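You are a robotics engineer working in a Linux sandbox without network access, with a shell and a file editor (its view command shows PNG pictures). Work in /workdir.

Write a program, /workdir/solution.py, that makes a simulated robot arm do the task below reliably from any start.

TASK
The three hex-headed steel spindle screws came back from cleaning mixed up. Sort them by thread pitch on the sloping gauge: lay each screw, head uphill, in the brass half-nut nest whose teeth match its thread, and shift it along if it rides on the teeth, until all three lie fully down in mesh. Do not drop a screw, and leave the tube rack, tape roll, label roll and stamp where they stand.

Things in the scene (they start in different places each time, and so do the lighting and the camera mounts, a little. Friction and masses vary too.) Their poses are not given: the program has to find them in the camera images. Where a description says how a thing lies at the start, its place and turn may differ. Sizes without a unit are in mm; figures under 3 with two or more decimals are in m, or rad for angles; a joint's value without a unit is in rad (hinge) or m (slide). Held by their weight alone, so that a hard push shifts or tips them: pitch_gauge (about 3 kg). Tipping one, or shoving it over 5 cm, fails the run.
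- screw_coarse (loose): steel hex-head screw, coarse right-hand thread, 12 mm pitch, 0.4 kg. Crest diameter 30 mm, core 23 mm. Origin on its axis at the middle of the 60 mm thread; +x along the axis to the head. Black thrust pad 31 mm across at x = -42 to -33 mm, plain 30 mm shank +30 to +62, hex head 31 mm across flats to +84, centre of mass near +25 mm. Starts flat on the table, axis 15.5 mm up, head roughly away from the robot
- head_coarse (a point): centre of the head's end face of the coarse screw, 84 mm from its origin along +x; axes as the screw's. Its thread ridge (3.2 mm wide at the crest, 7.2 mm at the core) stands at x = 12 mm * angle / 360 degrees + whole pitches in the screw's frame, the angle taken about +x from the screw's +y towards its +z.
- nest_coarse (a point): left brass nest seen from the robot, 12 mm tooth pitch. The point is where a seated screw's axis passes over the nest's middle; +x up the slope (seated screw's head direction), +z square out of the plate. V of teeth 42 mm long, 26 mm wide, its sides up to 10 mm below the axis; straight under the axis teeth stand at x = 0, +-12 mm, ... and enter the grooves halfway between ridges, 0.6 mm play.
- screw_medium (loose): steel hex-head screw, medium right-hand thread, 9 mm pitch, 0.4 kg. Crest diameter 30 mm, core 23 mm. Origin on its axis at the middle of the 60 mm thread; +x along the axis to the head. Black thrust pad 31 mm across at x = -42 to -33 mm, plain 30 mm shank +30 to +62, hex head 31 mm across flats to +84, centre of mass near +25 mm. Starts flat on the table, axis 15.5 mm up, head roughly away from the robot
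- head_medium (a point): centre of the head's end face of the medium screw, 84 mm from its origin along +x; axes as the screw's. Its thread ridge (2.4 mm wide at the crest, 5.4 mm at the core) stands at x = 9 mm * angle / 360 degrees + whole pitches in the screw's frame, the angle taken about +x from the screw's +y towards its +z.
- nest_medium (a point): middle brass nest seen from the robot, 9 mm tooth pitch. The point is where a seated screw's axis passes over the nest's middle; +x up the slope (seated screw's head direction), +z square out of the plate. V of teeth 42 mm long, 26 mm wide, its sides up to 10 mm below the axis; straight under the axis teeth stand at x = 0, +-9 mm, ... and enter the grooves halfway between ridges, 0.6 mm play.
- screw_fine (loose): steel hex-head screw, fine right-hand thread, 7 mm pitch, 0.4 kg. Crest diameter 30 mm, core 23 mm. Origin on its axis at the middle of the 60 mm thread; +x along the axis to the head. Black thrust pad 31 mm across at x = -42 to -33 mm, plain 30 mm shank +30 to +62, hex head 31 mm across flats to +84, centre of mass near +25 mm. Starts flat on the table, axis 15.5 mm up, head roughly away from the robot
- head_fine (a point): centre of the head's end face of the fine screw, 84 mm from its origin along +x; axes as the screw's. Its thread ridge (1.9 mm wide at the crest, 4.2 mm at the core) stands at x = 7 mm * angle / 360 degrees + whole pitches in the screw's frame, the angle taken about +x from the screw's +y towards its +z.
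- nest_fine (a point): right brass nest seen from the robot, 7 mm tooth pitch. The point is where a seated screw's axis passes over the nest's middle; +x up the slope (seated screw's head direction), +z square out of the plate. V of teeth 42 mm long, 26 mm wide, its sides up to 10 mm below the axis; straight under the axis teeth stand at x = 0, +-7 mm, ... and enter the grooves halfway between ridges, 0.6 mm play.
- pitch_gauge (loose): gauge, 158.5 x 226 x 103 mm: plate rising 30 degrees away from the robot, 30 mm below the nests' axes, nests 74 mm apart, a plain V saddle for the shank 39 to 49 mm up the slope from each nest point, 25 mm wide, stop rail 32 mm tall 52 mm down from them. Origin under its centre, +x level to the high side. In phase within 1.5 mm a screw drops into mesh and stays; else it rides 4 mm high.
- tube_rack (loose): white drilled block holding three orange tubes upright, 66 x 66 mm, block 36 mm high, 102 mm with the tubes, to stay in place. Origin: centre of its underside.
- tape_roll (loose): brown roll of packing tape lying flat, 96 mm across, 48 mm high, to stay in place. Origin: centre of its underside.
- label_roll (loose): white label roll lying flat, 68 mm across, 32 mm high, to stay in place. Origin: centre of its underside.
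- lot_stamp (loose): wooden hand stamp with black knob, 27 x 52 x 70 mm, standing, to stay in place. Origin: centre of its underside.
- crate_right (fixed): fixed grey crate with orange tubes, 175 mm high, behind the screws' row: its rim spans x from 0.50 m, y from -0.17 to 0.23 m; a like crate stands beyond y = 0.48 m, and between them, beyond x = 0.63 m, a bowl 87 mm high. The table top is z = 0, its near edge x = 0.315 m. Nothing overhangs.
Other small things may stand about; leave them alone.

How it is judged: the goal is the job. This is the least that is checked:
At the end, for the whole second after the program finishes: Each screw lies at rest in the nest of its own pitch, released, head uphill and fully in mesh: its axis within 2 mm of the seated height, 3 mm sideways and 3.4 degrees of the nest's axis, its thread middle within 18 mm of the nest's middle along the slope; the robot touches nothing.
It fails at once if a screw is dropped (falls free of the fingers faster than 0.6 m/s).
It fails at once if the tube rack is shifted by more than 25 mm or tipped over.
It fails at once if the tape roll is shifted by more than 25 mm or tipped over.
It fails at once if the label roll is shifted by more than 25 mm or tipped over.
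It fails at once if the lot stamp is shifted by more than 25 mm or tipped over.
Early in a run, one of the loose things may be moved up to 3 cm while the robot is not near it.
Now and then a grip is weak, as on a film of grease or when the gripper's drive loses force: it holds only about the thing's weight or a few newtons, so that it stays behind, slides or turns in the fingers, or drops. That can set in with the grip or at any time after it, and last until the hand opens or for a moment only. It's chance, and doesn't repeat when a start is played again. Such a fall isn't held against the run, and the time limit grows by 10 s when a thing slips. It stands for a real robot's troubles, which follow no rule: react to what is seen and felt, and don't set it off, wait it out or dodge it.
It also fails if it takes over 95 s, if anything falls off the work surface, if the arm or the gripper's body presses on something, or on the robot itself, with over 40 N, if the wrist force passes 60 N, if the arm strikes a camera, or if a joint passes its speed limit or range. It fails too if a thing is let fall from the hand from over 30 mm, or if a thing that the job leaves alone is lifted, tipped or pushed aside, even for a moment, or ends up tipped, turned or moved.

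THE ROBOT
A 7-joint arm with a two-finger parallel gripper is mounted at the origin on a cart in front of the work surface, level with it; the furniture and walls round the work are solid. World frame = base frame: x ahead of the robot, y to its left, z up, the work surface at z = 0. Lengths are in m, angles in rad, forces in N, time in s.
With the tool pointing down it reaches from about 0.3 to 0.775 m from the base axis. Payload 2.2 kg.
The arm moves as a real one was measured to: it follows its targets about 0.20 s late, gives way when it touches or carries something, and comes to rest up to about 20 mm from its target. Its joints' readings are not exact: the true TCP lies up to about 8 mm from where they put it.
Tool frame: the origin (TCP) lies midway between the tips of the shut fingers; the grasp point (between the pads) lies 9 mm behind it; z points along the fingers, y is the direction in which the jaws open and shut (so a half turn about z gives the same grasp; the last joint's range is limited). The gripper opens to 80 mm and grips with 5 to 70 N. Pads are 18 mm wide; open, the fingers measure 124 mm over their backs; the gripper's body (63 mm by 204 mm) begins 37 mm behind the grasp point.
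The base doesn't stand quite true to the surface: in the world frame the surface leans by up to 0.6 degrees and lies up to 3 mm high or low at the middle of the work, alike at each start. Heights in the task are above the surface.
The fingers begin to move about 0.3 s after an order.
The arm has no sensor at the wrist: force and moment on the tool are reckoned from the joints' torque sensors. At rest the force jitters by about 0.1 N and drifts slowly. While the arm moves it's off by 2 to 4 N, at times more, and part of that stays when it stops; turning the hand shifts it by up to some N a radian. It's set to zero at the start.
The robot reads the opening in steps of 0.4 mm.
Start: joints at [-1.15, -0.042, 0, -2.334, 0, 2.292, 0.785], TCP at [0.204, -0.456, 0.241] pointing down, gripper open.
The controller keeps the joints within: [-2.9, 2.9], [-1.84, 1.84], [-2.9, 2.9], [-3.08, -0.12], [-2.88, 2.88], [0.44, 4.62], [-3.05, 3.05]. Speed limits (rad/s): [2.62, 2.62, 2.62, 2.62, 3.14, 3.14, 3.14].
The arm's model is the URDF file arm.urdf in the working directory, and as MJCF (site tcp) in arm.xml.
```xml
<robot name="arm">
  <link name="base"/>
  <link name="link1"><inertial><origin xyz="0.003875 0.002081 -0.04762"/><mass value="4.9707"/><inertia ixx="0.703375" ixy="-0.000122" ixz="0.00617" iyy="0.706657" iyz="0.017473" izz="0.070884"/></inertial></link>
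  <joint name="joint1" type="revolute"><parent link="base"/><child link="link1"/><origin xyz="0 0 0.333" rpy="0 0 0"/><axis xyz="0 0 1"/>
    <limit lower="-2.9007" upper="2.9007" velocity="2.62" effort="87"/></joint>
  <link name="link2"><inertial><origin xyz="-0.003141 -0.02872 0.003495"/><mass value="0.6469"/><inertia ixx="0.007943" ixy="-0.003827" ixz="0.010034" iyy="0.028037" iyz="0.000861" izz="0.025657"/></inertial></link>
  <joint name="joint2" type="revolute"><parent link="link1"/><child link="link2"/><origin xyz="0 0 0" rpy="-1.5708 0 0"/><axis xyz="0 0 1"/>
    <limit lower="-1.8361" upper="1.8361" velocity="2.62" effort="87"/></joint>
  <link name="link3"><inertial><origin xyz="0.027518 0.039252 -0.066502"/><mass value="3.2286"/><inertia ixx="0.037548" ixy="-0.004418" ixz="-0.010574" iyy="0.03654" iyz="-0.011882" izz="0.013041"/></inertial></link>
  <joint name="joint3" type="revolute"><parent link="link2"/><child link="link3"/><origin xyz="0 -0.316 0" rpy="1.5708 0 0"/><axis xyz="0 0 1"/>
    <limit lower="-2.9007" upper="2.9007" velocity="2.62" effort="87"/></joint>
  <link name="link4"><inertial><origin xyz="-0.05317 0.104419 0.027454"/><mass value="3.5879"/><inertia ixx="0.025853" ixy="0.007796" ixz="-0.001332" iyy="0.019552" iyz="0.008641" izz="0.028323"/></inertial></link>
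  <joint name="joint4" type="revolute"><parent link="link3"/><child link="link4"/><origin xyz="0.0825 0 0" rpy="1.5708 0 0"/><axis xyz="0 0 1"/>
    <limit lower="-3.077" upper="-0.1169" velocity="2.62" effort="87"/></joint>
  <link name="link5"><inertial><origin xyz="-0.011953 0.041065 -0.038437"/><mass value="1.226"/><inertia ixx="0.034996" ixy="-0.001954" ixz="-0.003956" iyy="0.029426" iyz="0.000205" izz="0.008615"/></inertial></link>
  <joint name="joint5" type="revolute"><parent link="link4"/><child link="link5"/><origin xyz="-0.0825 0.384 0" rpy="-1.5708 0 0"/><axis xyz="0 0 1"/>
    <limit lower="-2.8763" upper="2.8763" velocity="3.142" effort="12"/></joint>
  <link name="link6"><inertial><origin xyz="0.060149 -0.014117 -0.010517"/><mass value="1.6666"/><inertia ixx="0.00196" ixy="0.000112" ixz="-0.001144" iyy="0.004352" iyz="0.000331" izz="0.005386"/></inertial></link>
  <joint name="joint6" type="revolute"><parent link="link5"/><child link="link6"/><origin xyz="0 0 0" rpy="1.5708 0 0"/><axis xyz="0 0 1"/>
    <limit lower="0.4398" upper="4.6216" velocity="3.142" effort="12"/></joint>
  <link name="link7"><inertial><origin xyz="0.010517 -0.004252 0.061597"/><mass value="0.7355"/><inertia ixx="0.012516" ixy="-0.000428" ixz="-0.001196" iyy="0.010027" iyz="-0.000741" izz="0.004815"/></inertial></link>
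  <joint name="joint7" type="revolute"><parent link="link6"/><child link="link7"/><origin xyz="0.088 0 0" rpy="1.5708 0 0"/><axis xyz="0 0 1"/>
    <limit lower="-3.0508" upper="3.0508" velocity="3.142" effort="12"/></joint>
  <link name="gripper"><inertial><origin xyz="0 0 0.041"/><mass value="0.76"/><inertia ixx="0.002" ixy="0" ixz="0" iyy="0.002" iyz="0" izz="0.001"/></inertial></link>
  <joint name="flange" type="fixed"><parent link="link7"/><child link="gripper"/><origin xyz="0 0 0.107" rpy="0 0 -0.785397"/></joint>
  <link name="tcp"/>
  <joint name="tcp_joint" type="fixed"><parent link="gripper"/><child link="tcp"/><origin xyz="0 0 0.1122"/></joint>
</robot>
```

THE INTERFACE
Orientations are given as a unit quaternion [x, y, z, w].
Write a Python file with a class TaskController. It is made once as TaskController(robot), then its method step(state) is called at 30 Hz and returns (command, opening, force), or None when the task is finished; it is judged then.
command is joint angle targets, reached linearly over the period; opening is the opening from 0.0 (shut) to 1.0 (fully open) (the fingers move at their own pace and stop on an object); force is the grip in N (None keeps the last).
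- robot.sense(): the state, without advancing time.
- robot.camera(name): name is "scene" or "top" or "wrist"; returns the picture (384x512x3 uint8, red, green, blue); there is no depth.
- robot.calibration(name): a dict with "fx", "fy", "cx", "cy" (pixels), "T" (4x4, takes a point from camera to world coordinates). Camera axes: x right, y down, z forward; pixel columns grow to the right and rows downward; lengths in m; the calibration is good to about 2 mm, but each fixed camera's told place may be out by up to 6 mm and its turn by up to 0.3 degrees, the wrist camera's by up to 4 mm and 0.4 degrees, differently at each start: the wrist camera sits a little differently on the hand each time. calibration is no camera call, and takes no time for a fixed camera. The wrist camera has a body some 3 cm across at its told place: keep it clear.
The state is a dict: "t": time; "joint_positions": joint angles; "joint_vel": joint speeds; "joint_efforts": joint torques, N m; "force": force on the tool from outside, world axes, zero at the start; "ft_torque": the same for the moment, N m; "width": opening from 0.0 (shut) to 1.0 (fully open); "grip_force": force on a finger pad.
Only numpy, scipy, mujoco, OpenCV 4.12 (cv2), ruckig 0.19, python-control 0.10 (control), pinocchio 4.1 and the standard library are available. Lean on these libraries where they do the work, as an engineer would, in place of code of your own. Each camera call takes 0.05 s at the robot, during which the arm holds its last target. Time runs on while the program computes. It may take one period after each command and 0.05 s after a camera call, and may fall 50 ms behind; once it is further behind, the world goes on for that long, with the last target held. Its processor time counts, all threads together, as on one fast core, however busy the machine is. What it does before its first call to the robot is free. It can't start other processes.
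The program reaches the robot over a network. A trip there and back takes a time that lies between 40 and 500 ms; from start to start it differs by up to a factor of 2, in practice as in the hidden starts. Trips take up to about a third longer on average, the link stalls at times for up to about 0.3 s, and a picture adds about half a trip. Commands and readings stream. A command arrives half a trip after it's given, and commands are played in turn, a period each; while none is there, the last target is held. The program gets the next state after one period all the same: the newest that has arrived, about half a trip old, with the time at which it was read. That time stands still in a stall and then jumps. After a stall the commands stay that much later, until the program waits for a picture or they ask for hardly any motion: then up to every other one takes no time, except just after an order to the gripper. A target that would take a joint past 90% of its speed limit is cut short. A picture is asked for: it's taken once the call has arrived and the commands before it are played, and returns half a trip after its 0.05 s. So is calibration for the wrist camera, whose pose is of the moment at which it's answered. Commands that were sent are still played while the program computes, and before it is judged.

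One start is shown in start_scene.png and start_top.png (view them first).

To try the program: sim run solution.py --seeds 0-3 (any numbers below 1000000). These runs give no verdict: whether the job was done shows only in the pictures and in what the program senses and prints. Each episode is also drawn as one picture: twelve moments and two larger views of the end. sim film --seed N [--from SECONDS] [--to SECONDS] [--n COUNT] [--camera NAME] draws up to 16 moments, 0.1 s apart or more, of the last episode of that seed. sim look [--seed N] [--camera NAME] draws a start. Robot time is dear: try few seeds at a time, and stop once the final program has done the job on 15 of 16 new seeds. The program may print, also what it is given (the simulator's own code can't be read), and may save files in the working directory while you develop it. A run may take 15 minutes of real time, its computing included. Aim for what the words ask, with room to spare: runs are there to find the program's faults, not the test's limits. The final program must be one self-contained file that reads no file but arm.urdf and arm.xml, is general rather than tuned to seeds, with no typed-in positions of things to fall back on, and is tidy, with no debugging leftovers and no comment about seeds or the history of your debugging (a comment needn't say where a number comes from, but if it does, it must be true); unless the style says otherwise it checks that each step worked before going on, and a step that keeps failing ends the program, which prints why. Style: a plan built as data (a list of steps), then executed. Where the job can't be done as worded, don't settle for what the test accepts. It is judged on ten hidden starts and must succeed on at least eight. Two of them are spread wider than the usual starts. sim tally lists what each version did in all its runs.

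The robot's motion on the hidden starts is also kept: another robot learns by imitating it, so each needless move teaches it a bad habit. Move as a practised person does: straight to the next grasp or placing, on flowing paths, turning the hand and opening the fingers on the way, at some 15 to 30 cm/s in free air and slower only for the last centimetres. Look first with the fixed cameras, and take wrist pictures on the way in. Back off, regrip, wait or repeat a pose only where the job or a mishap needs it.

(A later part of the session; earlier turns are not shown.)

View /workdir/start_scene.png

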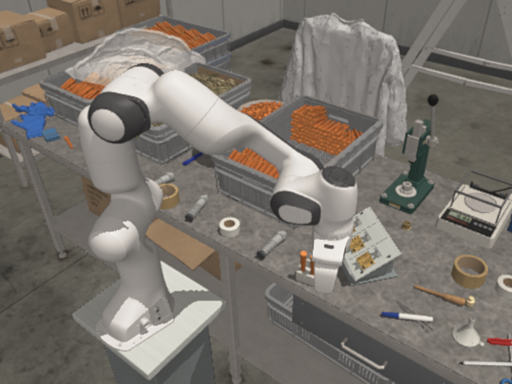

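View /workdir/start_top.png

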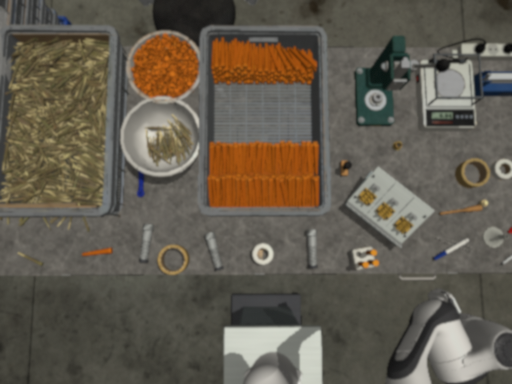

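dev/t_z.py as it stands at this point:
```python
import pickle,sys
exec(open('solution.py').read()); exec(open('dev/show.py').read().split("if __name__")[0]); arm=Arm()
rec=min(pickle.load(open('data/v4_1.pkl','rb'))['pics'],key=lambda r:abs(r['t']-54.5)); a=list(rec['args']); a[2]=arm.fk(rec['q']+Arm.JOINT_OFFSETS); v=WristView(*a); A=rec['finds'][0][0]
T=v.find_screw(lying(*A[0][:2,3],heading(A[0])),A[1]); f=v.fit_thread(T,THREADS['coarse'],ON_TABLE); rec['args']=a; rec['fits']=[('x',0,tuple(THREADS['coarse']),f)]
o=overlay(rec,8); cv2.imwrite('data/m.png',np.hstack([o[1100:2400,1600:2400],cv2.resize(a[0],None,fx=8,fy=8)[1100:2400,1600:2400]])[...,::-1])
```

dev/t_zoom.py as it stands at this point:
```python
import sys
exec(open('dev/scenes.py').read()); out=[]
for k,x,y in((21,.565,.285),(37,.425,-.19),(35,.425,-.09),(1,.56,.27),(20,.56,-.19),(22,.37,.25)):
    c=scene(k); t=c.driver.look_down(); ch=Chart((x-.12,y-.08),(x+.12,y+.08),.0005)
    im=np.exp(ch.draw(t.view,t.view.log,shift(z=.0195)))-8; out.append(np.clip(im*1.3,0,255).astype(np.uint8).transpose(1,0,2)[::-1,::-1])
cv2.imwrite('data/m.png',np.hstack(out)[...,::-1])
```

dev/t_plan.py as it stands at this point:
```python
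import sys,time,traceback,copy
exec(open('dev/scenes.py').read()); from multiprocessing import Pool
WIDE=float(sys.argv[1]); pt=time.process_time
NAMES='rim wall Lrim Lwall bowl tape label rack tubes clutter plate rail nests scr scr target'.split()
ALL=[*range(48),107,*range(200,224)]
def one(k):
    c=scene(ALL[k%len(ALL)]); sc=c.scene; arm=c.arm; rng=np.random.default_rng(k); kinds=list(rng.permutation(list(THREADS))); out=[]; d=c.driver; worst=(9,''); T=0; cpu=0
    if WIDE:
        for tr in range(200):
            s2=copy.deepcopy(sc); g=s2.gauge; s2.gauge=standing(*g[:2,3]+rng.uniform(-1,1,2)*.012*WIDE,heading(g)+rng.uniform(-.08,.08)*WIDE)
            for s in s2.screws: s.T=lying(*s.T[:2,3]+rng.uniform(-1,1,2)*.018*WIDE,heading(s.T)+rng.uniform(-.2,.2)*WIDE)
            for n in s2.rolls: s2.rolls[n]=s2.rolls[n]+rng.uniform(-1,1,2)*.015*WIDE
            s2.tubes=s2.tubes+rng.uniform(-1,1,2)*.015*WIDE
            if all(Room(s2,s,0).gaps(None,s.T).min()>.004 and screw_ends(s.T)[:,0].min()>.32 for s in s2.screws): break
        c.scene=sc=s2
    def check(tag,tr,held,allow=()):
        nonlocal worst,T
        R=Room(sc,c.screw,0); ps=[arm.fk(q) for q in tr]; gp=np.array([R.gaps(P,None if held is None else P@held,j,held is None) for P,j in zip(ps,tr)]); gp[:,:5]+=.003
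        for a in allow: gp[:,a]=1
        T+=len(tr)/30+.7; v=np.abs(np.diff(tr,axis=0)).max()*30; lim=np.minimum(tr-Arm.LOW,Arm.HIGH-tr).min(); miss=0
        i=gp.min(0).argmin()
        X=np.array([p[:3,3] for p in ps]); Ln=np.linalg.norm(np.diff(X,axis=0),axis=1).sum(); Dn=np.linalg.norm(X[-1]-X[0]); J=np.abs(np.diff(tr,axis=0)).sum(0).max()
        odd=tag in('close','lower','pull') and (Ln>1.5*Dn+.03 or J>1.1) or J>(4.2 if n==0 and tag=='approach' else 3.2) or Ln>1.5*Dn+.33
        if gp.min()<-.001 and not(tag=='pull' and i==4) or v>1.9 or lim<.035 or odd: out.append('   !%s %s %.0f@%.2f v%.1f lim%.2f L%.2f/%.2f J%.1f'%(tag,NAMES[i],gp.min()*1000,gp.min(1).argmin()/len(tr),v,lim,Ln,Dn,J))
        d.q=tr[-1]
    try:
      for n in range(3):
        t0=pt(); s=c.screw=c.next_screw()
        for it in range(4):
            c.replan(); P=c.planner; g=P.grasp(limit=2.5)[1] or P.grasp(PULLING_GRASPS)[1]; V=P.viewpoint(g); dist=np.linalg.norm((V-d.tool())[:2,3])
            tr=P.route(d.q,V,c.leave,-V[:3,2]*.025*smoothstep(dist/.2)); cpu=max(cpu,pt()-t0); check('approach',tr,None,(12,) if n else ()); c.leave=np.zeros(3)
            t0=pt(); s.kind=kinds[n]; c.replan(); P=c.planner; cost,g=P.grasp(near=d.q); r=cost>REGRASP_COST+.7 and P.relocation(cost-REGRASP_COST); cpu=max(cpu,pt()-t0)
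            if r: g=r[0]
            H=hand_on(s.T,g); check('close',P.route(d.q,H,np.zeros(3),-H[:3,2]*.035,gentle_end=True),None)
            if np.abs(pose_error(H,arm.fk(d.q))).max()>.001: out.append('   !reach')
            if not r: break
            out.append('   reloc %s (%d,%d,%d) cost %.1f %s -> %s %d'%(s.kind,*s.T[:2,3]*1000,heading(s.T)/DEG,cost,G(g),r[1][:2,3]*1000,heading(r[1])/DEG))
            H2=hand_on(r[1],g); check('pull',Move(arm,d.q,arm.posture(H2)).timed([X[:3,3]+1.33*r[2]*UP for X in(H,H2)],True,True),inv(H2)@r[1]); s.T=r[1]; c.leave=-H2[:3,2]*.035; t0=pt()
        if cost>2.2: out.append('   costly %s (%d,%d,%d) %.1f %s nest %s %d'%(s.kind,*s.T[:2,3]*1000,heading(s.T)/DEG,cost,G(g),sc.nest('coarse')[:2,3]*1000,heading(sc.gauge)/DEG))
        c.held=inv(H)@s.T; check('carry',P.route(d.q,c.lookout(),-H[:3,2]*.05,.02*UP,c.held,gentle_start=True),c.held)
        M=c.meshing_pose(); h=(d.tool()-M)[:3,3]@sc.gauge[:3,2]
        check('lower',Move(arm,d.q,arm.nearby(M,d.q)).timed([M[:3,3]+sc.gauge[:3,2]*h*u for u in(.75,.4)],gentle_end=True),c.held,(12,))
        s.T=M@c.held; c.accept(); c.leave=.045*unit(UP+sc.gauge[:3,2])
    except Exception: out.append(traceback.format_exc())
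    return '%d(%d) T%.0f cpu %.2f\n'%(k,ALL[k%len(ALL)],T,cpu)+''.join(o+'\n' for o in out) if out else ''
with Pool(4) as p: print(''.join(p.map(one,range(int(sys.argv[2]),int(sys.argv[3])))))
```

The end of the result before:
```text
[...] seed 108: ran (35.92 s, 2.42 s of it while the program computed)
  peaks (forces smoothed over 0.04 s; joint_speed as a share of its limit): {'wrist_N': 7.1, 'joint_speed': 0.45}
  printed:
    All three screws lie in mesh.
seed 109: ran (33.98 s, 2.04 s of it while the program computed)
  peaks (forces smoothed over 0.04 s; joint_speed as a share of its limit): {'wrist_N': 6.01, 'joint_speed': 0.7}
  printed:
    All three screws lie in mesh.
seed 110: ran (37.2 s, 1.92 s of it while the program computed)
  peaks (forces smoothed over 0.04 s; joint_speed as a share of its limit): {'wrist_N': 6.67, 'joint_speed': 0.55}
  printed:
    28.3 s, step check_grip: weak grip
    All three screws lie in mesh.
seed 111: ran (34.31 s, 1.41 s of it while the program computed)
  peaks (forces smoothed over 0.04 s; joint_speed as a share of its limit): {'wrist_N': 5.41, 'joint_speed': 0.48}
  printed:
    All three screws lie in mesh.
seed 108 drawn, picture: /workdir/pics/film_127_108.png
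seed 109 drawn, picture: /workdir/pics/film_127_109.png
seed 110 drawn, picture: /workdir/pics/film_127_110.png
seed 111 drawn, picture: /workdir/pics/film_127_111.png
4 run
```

```bash
cd /workdir && sim run solution.py --seeds 112-115; cat > dev/ends.py <<'EOF'
import sys,glob,cv2,numpy as np,os
ims=[]
for s in sys.argv[1:]:
    f=max(glob.glob(f'pics/film_*_{s}.png'),key=os.path.getmtime); m=cv2.imread(f); o=np.hstack([m[675:,:600],cv2.resize(m[800:1060,740:1120],(658,450))]); cv2.putText(o,s,(8,440),0,1,(0,255,255),2); ims.append(o)
M=np.vstack([np.hstack(ims[i:i+2]) for i in range(0,len(ims),2)]); cv2.imwrite('data/m.png',cv2.resize(M,None,fx=.8,fy=.8,interpolation=cv2.INTER_AREA))
EOF
python3 dev/ends.py $(seq 108 115)
```

View /workdir/data/m.png

```text
seed 112: ran (35.28 s, 1.87 s of it while the program computed)
  peaks (forces smoothed over 0.04 s; joint_speed as a share of its limit): {'wrist_N': 6.22, 'joint_speed': 0.44}
  printed:
    All three screws lie in mesh.
seed 113: ran (32.98 s, 1.33 s of it while the program computed)
  peaks (forces smoothed over 0.04 s; joint_speed as a share of its limit): {'wrist_N': 7.08, 'joint_speed': 0.58}
  printed:
    All three screws lie in mesh.
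seed 114: ran (43.52 s, 3.17 s of it while the program computed)
  peaks (forces smoothed over 0.04 s; joint_speed as a share of its limit): {'wrist_N': 6.15, 'joint_speed': 0.48}
  printed:
    32.1 s, step make_room: screw moved clear
    All three screws lie in mesh.
seed 115: ran (39.64 s, 1.9 s of it while the program computed)
  peaks (forces smoothed over 0.04 s; joint_speed as a share of its limit): {'wrist_N': 6.39, 'joint_speed': 0.53}
  printed:
    30.9 s, step seat: gauge not seen
    All three screws lie in mesh.
seed 112 drawn, picture: /workdir/pics/film_131_112.png
seed 113 drawn, picture: /workdir/pics/film_131_113.png
seed 114 drawn, picture: /workdir/pics/film_131_114.png
seed 115 drawn, picture: /workdir/pics/film_131_115.png
4 run
```

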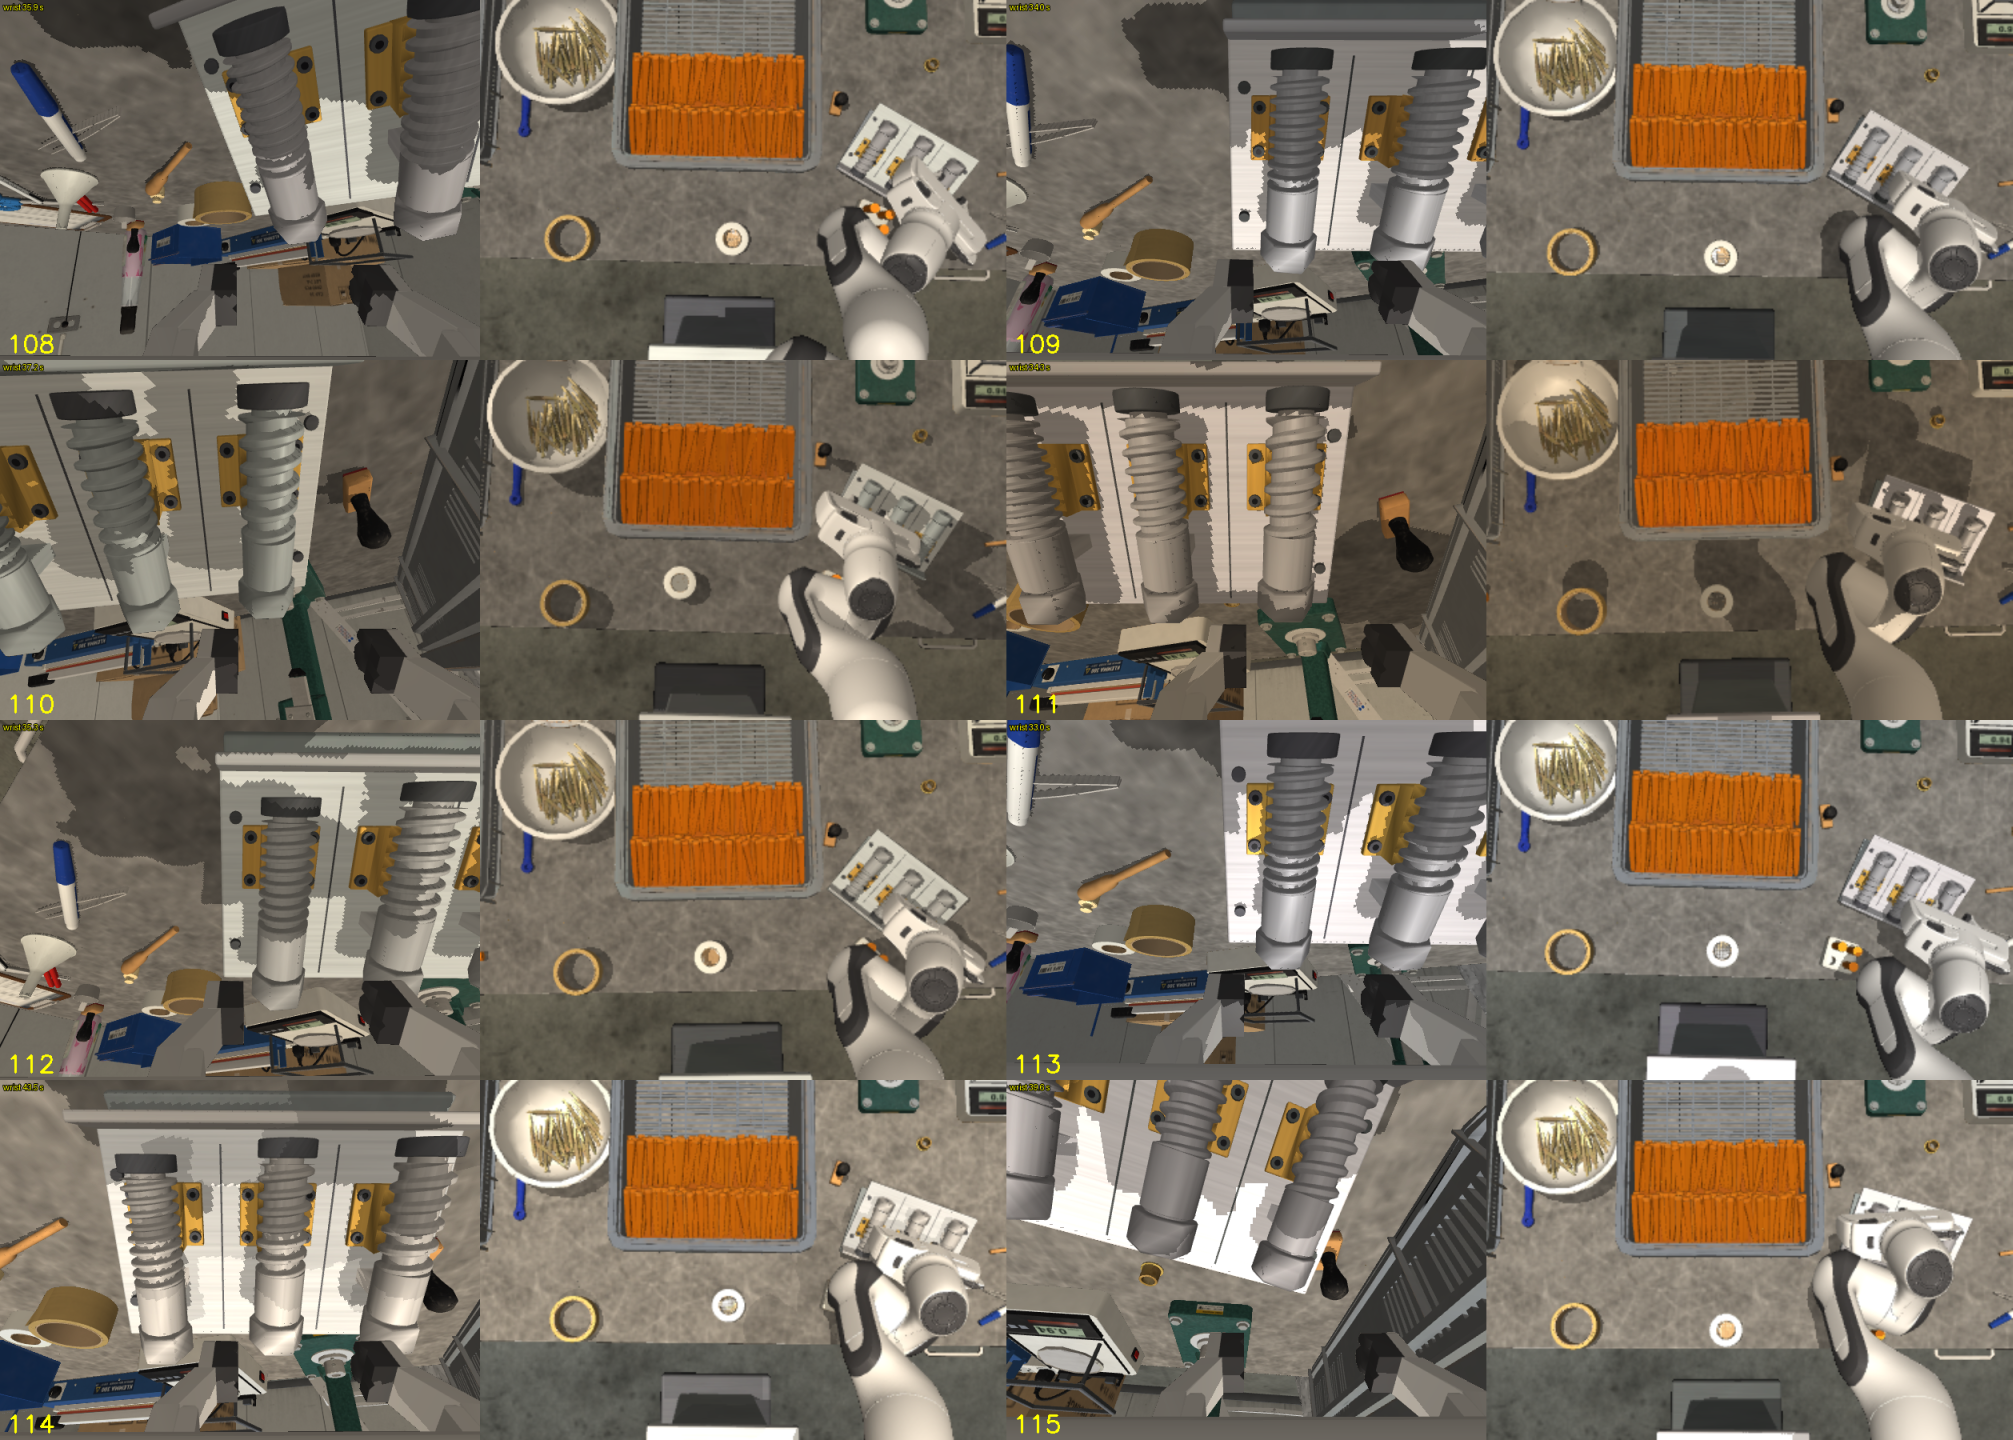

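```bash
cd /workdir && sim run solution.py --seeds 116-119
```

```text
seed 116: ran (41.7 s, 2.92 s of it while the program computed)
  peaks (forces smoothed over 0.04 s; joint_speed as a share of its limit): {'wrist_N': 6.6, 'joint_speed': 0.62}
  printed:
    29.9 s, step make_room: screw moved clear
    All three screws lie in mesh.
seed 117: ran (39.52 s, 1.97 s of it while the program computed)
  peaks (forces smoothed over 0.04 s; joint_speed as a share of its limit): {'wrist_N': 7.13, 'joint_speed': 0.48}
  printed:
    28.2 s, step make_room: screw moved clear
    All three screws lie in mesh.
seed 118: ran (35.52 s, 1.69 s of it while the program computed)
  peaks (forces smoothed over 0.04 s; joint_speed as a share of its limit): {'wrist_N': 6.91, 'joint_speed': 0.49}
  printed:
    All three screws lie in mesh.
seed 119: ran (34.01 s, 1.59 s of it while the program computed)
  peaks (forces smoothed over 0.04 s; joint_speed as a share of its limit): {'wrist_N': 6.96, 'joint_speed': 0.45}
  printed:
    All three screws lie in mesh.
seed 116 drawn, picture: /workdir/pics/film_135_116.png
seed 117 drawn, picture: /workdir/pics/film_135_117.png
seed 118 drawn, picture: /workdir/pics/film_135_118.png
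seed 119 drawn, picture: /workdir/pics/film_135_119.png
4 run
```

```bash
cd /workdir && sim run solution.py --seeds 120-123; python3 dev/ends.py $(seq 116 123)
```

View /workdir/data/m.png

```text
seed 120: ran (33.66 s, 1.92 s of it while the program computed)
  peaks (forces smoothed over 0.04 s; joint_speed as a share of its limit): {'wrist_N': 5.56, 'joint_speed': 0.55}
  printed:
    All three screws lie in mesh.
seed 121: ran (34.57 s, 1.73 s of it while the program computed)
  peaks (forces smoothed over 0.04 s; joint_speed as a share of its limit): {'wrist_N': 6.73, 'joint_speed': 0.49}
  printed:
    All three screws lie in mesh.
seed 122: ran (34.69 s, 1.89 s of it while the program computed)
  peaks (forces smoothed over 0.04 s; joint_speed as a share of its limit): {'wrist_N': 5.86, 'joint_speed': 0.38}
  printed:
    All three screws lie in mesh.
seed 123: ran (35.79 s, 2.12 s of it while the program computed)
  peaks (forces smoothed over 0.04 s; joint_speed as a share of its limit): {'wrist_N': 6.74, 'joint_speed': 0.48}
  printed:
    All three screws lie in mesh.
seed 120 drawn, picture: /workdir/pics/film_139_120.png
seed 121 drawn, picture: /workdir/pics/film_139_121.png
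seed 122 drawn, picture: /workdir/pics/film_139_122.png
seed 123 drawn, picture: /workdir/pics/film_139_123.png
4 run
```

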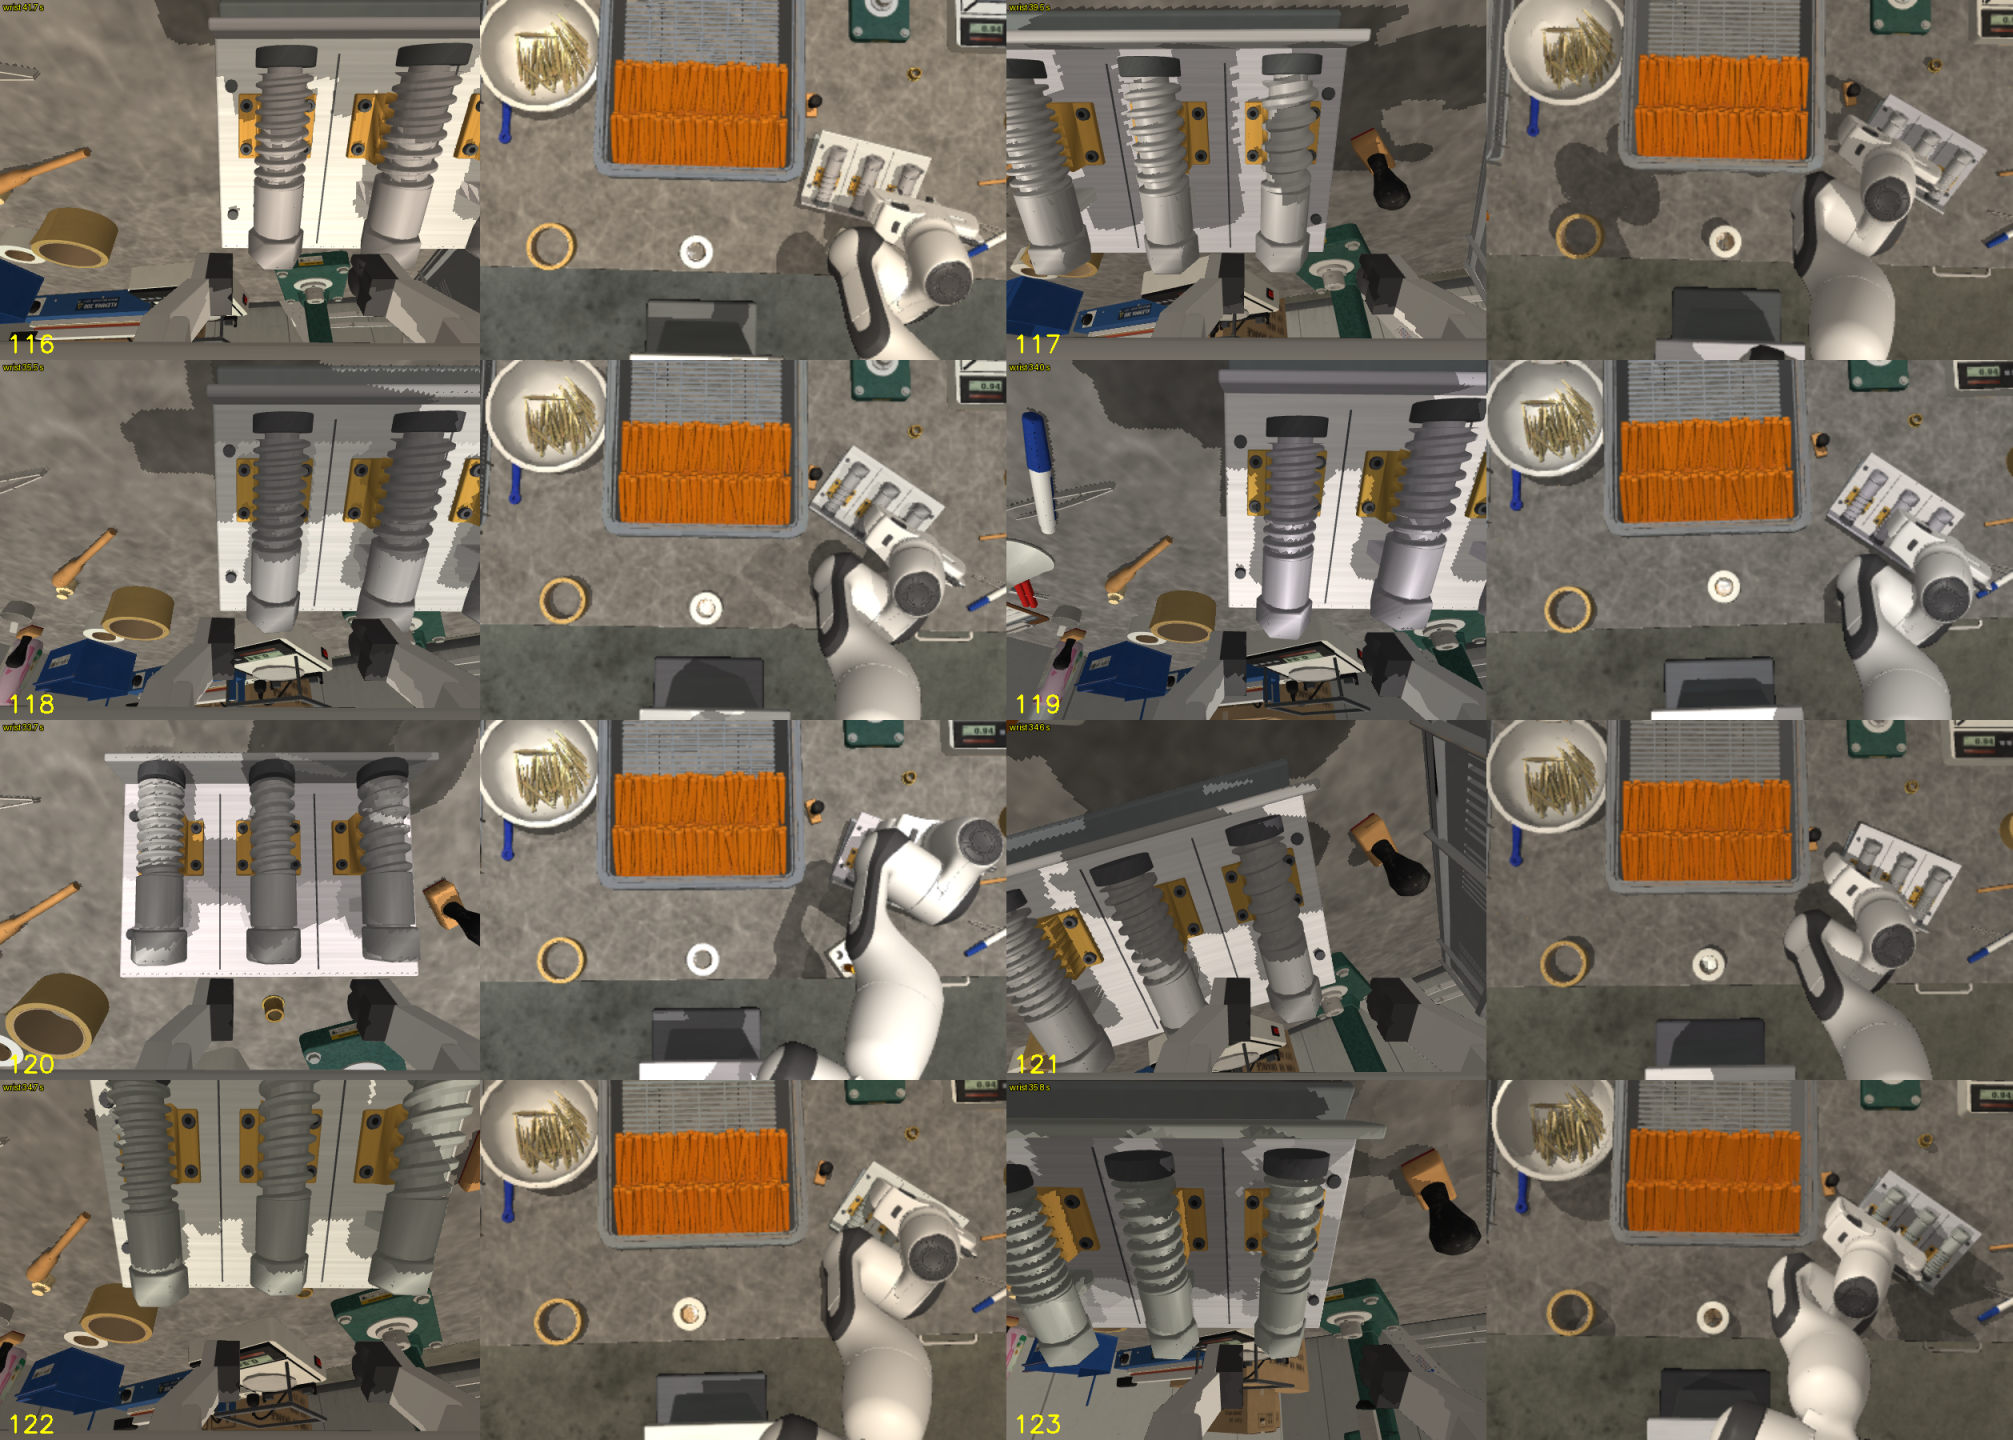

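```bash
cd /workdir && python3 - <<'EOF'
import glob,cv2,numpy as np,os
ims=[]
for s in range(108,124):
    m=cv2.imread(max(glob.glob(f'pics/film_*_{s}.png'),key=os.path.getmtime))
    c=lambda x,y:cv2.resize(m[y+100:y+190,x+120:x+240],None,fx=2,fy=2,interpolation=cv2.INTER_CUBIC)
    o=np.hstack([c(0,0),c(900,450),np.zeros((180,10,3),np.uint8)]); cv2.putText(o,str(s),(4,172),0,.7,(0,255,255),2); ims.append(o)
cv2.imwrite('data/m.png',np.vstack([np.hstack(ims[i:i+4]) for i in range(0,16,4)]))
EOF
sim tally | tail -30; md5sum solution.py; wc -l solution.py; grep -n "open(\|print(\|from_file\|from_xml" solution.py
```

View /workdir/data/m.png

```text
versions 1-14: 94 runs
version 15, dev/logged.py: 1 runs, on seeds 13; peak wrist force 8 N, highest fall 76 mm, largest shift of a thing to be left alone 1 mm
version 16, dev/logged.py: 8 runs, on seeds 16-23; peak wrist force 7 N, highest fall 0 mm, largest shift of a thing to be left alone 1 mm
version 17, dev/logged.py: 1 runs, on seeds 21; peak wrist force 14 N, highest fall 16 mm, largest shift of a thing to be left alone 0 mm
version 18, dev/logged.py: 2 runs, on seeds 25,34; peak wrist force 7 N, highest fall 0 mm, largest shift of a thing to be left alone 4 mm
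version 19, dev/logged.py: 1 runs, on seeds 30; peak wrist force 6 N, highest fall 1 mm, largest shift of a thing to be left alone 0 mm
version 20, solution.py: 4 runs, on seeds 100-103; peak wrist force 7 N, highest fall 0 mm, largest shift of a thing to be left alone 0 mm
version 21, dev/logged.py: 2 runs, on seeds 102-103; peak wrist force 7 N, highest fall 0 mm, largest shift of a thing to be left alone 0 mm
version 22, solution.py: 4 runs, on seeds 104-107; peak wrist force 10 N, highest fall 0 mm, largest shift of a thing to be left alone 0 mm
version 23, dev/logged.py: 1 runs, on seeds 104; peak wrist force 7 N, highest fall 0 mm, largest shift of a thing to be left alone 0 mm
version 24, dev/logged.py: 3 runs, on seeds 104,107,212; peak wrist force 6 N, highest fall 0 mm, largest shift of a thing to be left alone 0 mm
version 25, dev/logged.py: 2 runs, on seeds 206,214; peak wrist force 7 N, highest fall 1 mm, largest shift of a thing to be left alone 2 mm
version 26, solution.py as it stands: 16 runs, on seeds 108-123; peak wrist force 7 N, highest fall 0 mm, largest shift of a thing to be left alone 0 mm
9fa3adf4bbb38a68f34410dc6093c46c  solution.py
1968 solution.py
816:        self.model = mujoco.MjModel.from_xml_path("arm.xml")
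1026:        self.spec = mujoco.MjSpec.from_file("arm.xml")
1500:                print(f"{self.driver.state['t']:.1f} s, step {name}: {reason}")
1503:                    print(f"Giving up at step {name}: {reason}.")
1506:        print("All three screws lie in mesh.")
```

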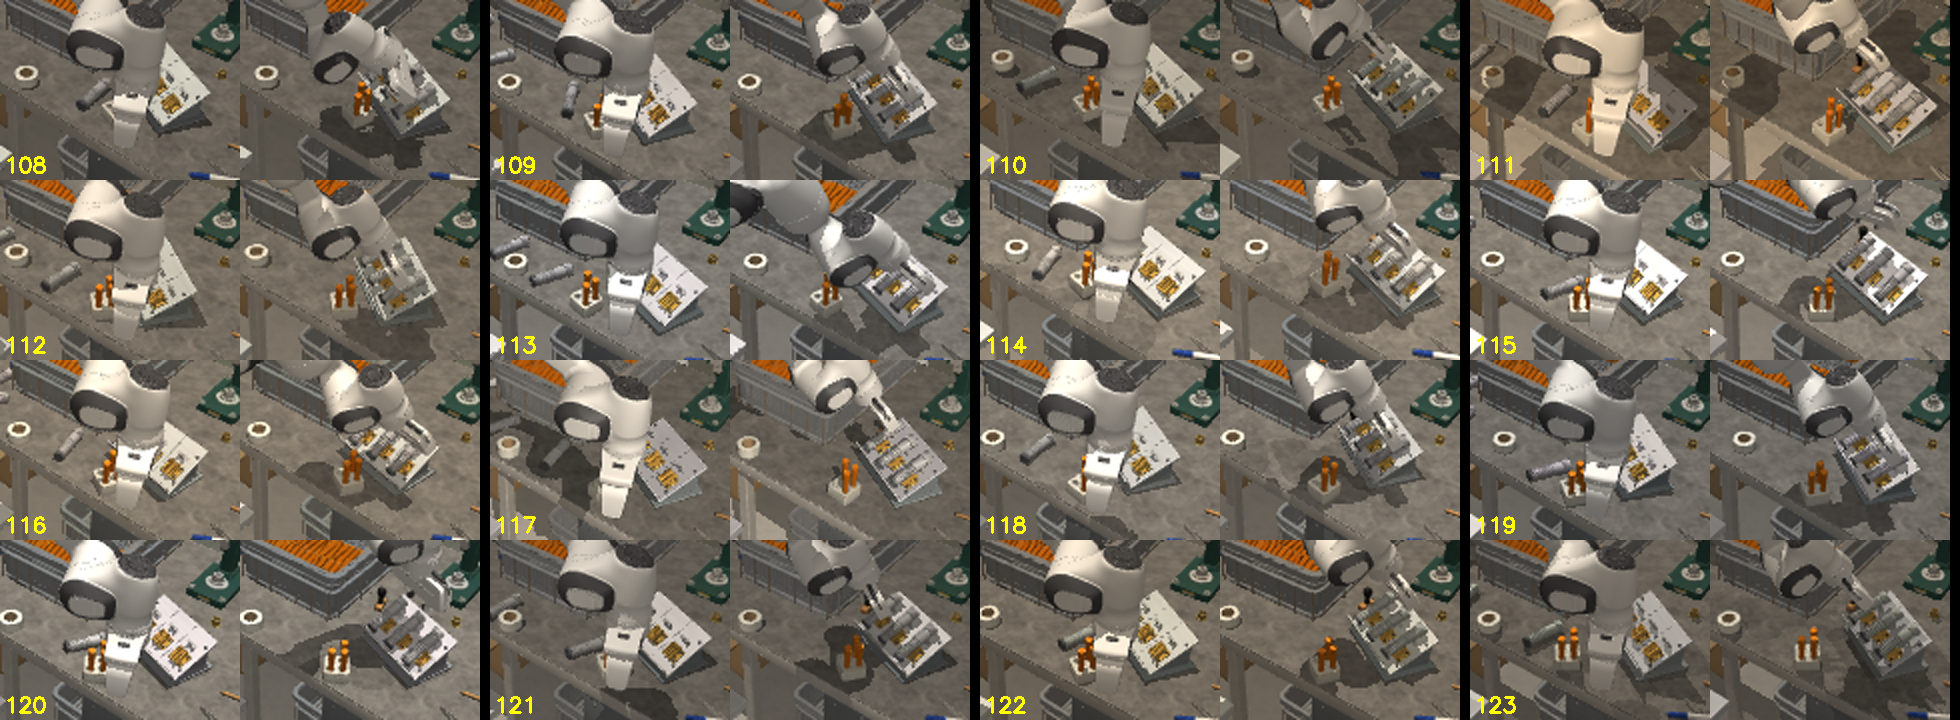

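```bash
cd /workdir && cat > /tmp/b.py <<'EOF'
exec(open('dev/scenes.py').read()); np.set_printoptions(precision=1)
NAMES='rim wall Lrim Lwall bowl tape label rack tubes clutter plate rail nests scr scr target'.split()
for k in (25,34,206,214):
    c=scene(k); sc=c.scene; arm=c.arm; D=pickle.load(open(f'data/r{k}.pkl','rb')); R=Room(sc,sc.screws[0],0)
    print(k,{n:p*1000 for n,p in sc.rolls.items()},sc.rack()[:2,3]*1000,[s.T[:2,3]*1000 for s in sc.screws])
    for t,im,K,T,q in D['tops']:
        v=View(im.clip(0,255).astype(np.uint8),dict(fx=K[0,0],fy=K[1,1],cx=K[0,2],cy=K[1,2]),T); top=TopView(v,arm.spheres(q))
        print('   top %.1f'%t,{n:(top.roll(n,top.distance(p)<.045)-p)*1000 for n,p in sc.rolls.items() if top.sees(p,.05,.04)}, (top.tubes(top.distance(sc.rack()[:2,3])<.075).mean(0)-sc.tubes.mean(0))*1000 if top.sees(sc.rack()[:2,3],.045,.1) else '')
    holds=[(r['t'],inv(r['args'][2])@f[3][0]) for r in D['pics'] for f in r['fits'] if f[0]=='fit_held']
    best={}
    for st,_,q,op,step in D['ticks']:
        j=st['joint_positions']+Arm.JOINT_OFFSETS; P=arm.fk(j); h=[H for t,H in holds if t<=st['t']+.3]
        g=R.gaps(P,P@h[-1] if h and step in('carry','seat') else None,j)
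        for i in range(5,10):
            if g[i]<best.get(i,(.012,))[0]: best[i]=(g[i],st['t'],step,P[:3,3]*1000,R.gaps(P)[i]*1000)
    for i,b in best.items(): print('  ',NAMES[i],'%.1f at %.1f %s'%(b[0]*1000,b[1],b[2]),b[3],'hand only %.0f'%b[4])
EOF
OMP_NUM_THREADS=1 python3 /tmp/b.py; sim tally | head -20
```

```text
25 {'tape': array([361., 319.]), 'label': array([394., 136.])} [ 376.3 -324.3] [array([365., -91.]), array([461.5, 333.6]), array([390. ,  35.3])]
   top 0.2 {'tape': array([0., 0.]), 'label': array([0., 0.])} [0. 0.]
   top 5.5 {'tape': array([0., 0.])} [-0.1 -0. ]
   top 9.7 {'tape': array([0., 0.]), 'label': array([0., 0.])} 
   top 15.8 {} [0.1 0.3]
   top 22.1 {'tape': array([-3.,  0.]), 'label': array([0., 0.])} 
   tubes 8.6 at 10.6 approach [ 520.  -382.4   86.2] hand only 9
   tape 4.0 at 17.2 carry [483.  311.7  51.9] hand only 22
34 {'tape': array([364., 313.]), 'label': array([382., -14.])} [ 363.6 -286.7] [array([472.4, 246. ]), array([ 371.3, -173. ]), array([435.1, 412.9])]
   top 0.3 {'tape': array([0., 3.]), 'label': array([0., 0.])} [0. 0.]
   top 6.0 {'label': array([0., 0.])} [-0.  0.]
   top 12.2 {'tape': array([0., 3.]), 'label': array([0., 0.])} 
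   top 18.8 {'label': array([0., 0.])} [0. 0.]
   top 25.2 {'label': array([0., 0.])} [0.1 0.1]
   top 30.9 {'tape': array([0., 0.]), 'label': array([3., 0.])} 
   tubes 7.1 at 12.4 release [ 499.3 -322.5   86.5] hand only 7
206 {'tape': array([364., 313.]), 'label': array([379.,  -5.])} [ 392.2 -278.8] [array([ 384.1, -153.7]), array([400. ,  98.2]), array([557.1, 273.2])]
   top 0.3 {'tape': array([3., 0.]), 'label': array([0., 0.])} [-0.  0.]
   top 5.8 {'tape': array([3., 0.])} 
   top 10.3 {'tape': array([3., 0.]), 'label': array([0., 3.])} 
   top 15.6 {'tape': array([0., 0.])} [-0.  0.]
   top 20.7 {'tape': array([3., 0.]), 'label': array([0., 3.])} 
   tape 2.9 at 30.9 approach [481.2 314.    8.7] hand only 3
214 {'tape': array([373., 322.]), 'label': array([385., 142.])} [ 367.8 -277.1] [array([385.1,  10.7]), array([451.8, 238. ]), array([595.9, 313.6])]
   top 0.2 {'tape': array([0., 0.]), 'label': array([0., 0.])} [-0. -0.]
   top 5.4 {'tape': array([0., 0.])} [0.3 0.1]
   top 10.3 {'tape': array([0., 0.]), 'label': array([0., 0.])} 
   top 16.6 {} [0.3 0.1]
   top 22.7 {'tape': array([0., 0.]), 'label': array([0., 0.])} 
   tape -2.5 at 32.4 make_room [386.1 464.2  15.8] hand only -3
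   clutter 10.6 at 32.5 make_room [373.  473.   14.6] hand only 11
   tubes 10.8 at 43.4 withdraw [ 520.1 -277.3   91.4] hand only 11
versions 1-14: 94 runs
version 15, dev/logged.py: 1 runs, on seeds 13; peak wrist force 8 N, highest fall 76 mm, largest shift of a thing to be left alone 1 mm
version 16, dev/logged.py: 8 runs, on seeds 16-23; peak wrist force 7 N, highest fall 0 mm, largest shift of a thing to be left alone 1 mm
version 17, dev/logged.py: 1 runs, on seeds 21; peak wrist force 14 N, highest fall 16 mm, largest shift of a thing to be left alone 0 mm
version 18, dev/logged.py: 2 runs, on seeds 25,34; peak wrist force 7 N, highest fall 0 mm, largest shift of a thing to be left alone 4 mm
version 19, dev/logged.py: 1 runs, on seeds 30; peak wrist force 6 N, highest fall 1 mm, largest shift of a thing to be left alone 0 mm
version 20, solution.py: 4 runs, on seeds 100-103; peak wrist force 7 N, highest fall 0 mm, largest shift of a thing to be left alone 0 mm
version 21, dev/logged.py: 2 runs, on seeds 102-103; peak wrist force 7 N, highest fall 0 mm, largest shift of a thing to be left alone 0 mm
version 22, solution.py: 4 runs, on seeds 104-107; peak wrist force 10 N, highest fall 0 mm, largest shift of a thing to be left alone 0 mm
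version 23, dev/logged.py: 1 runs, on seeds 104; peak wrist force 7 N, highest fall 0 mm, largest shift of a thing to be left alone 0 mm
version 24, dev/logged.py: 3 runs, on seeds 104,107,212; peak wrist force 6 N, highest fall 0 mm, largest shift of a thing to be left alone 0 mm
version 25, dev/logged.py: 2 runs, on seeds 206,214; peak wrist force 7 N, highest fall 1 mm, largest shift of a thing to be left alone 2 mm
version 26, solution.py as it stands: 16 runs, on seeds 108-123; peak wrist force 7 N, highest fall 0 mm, largest shift of a thing to be left alone 0 mm
```

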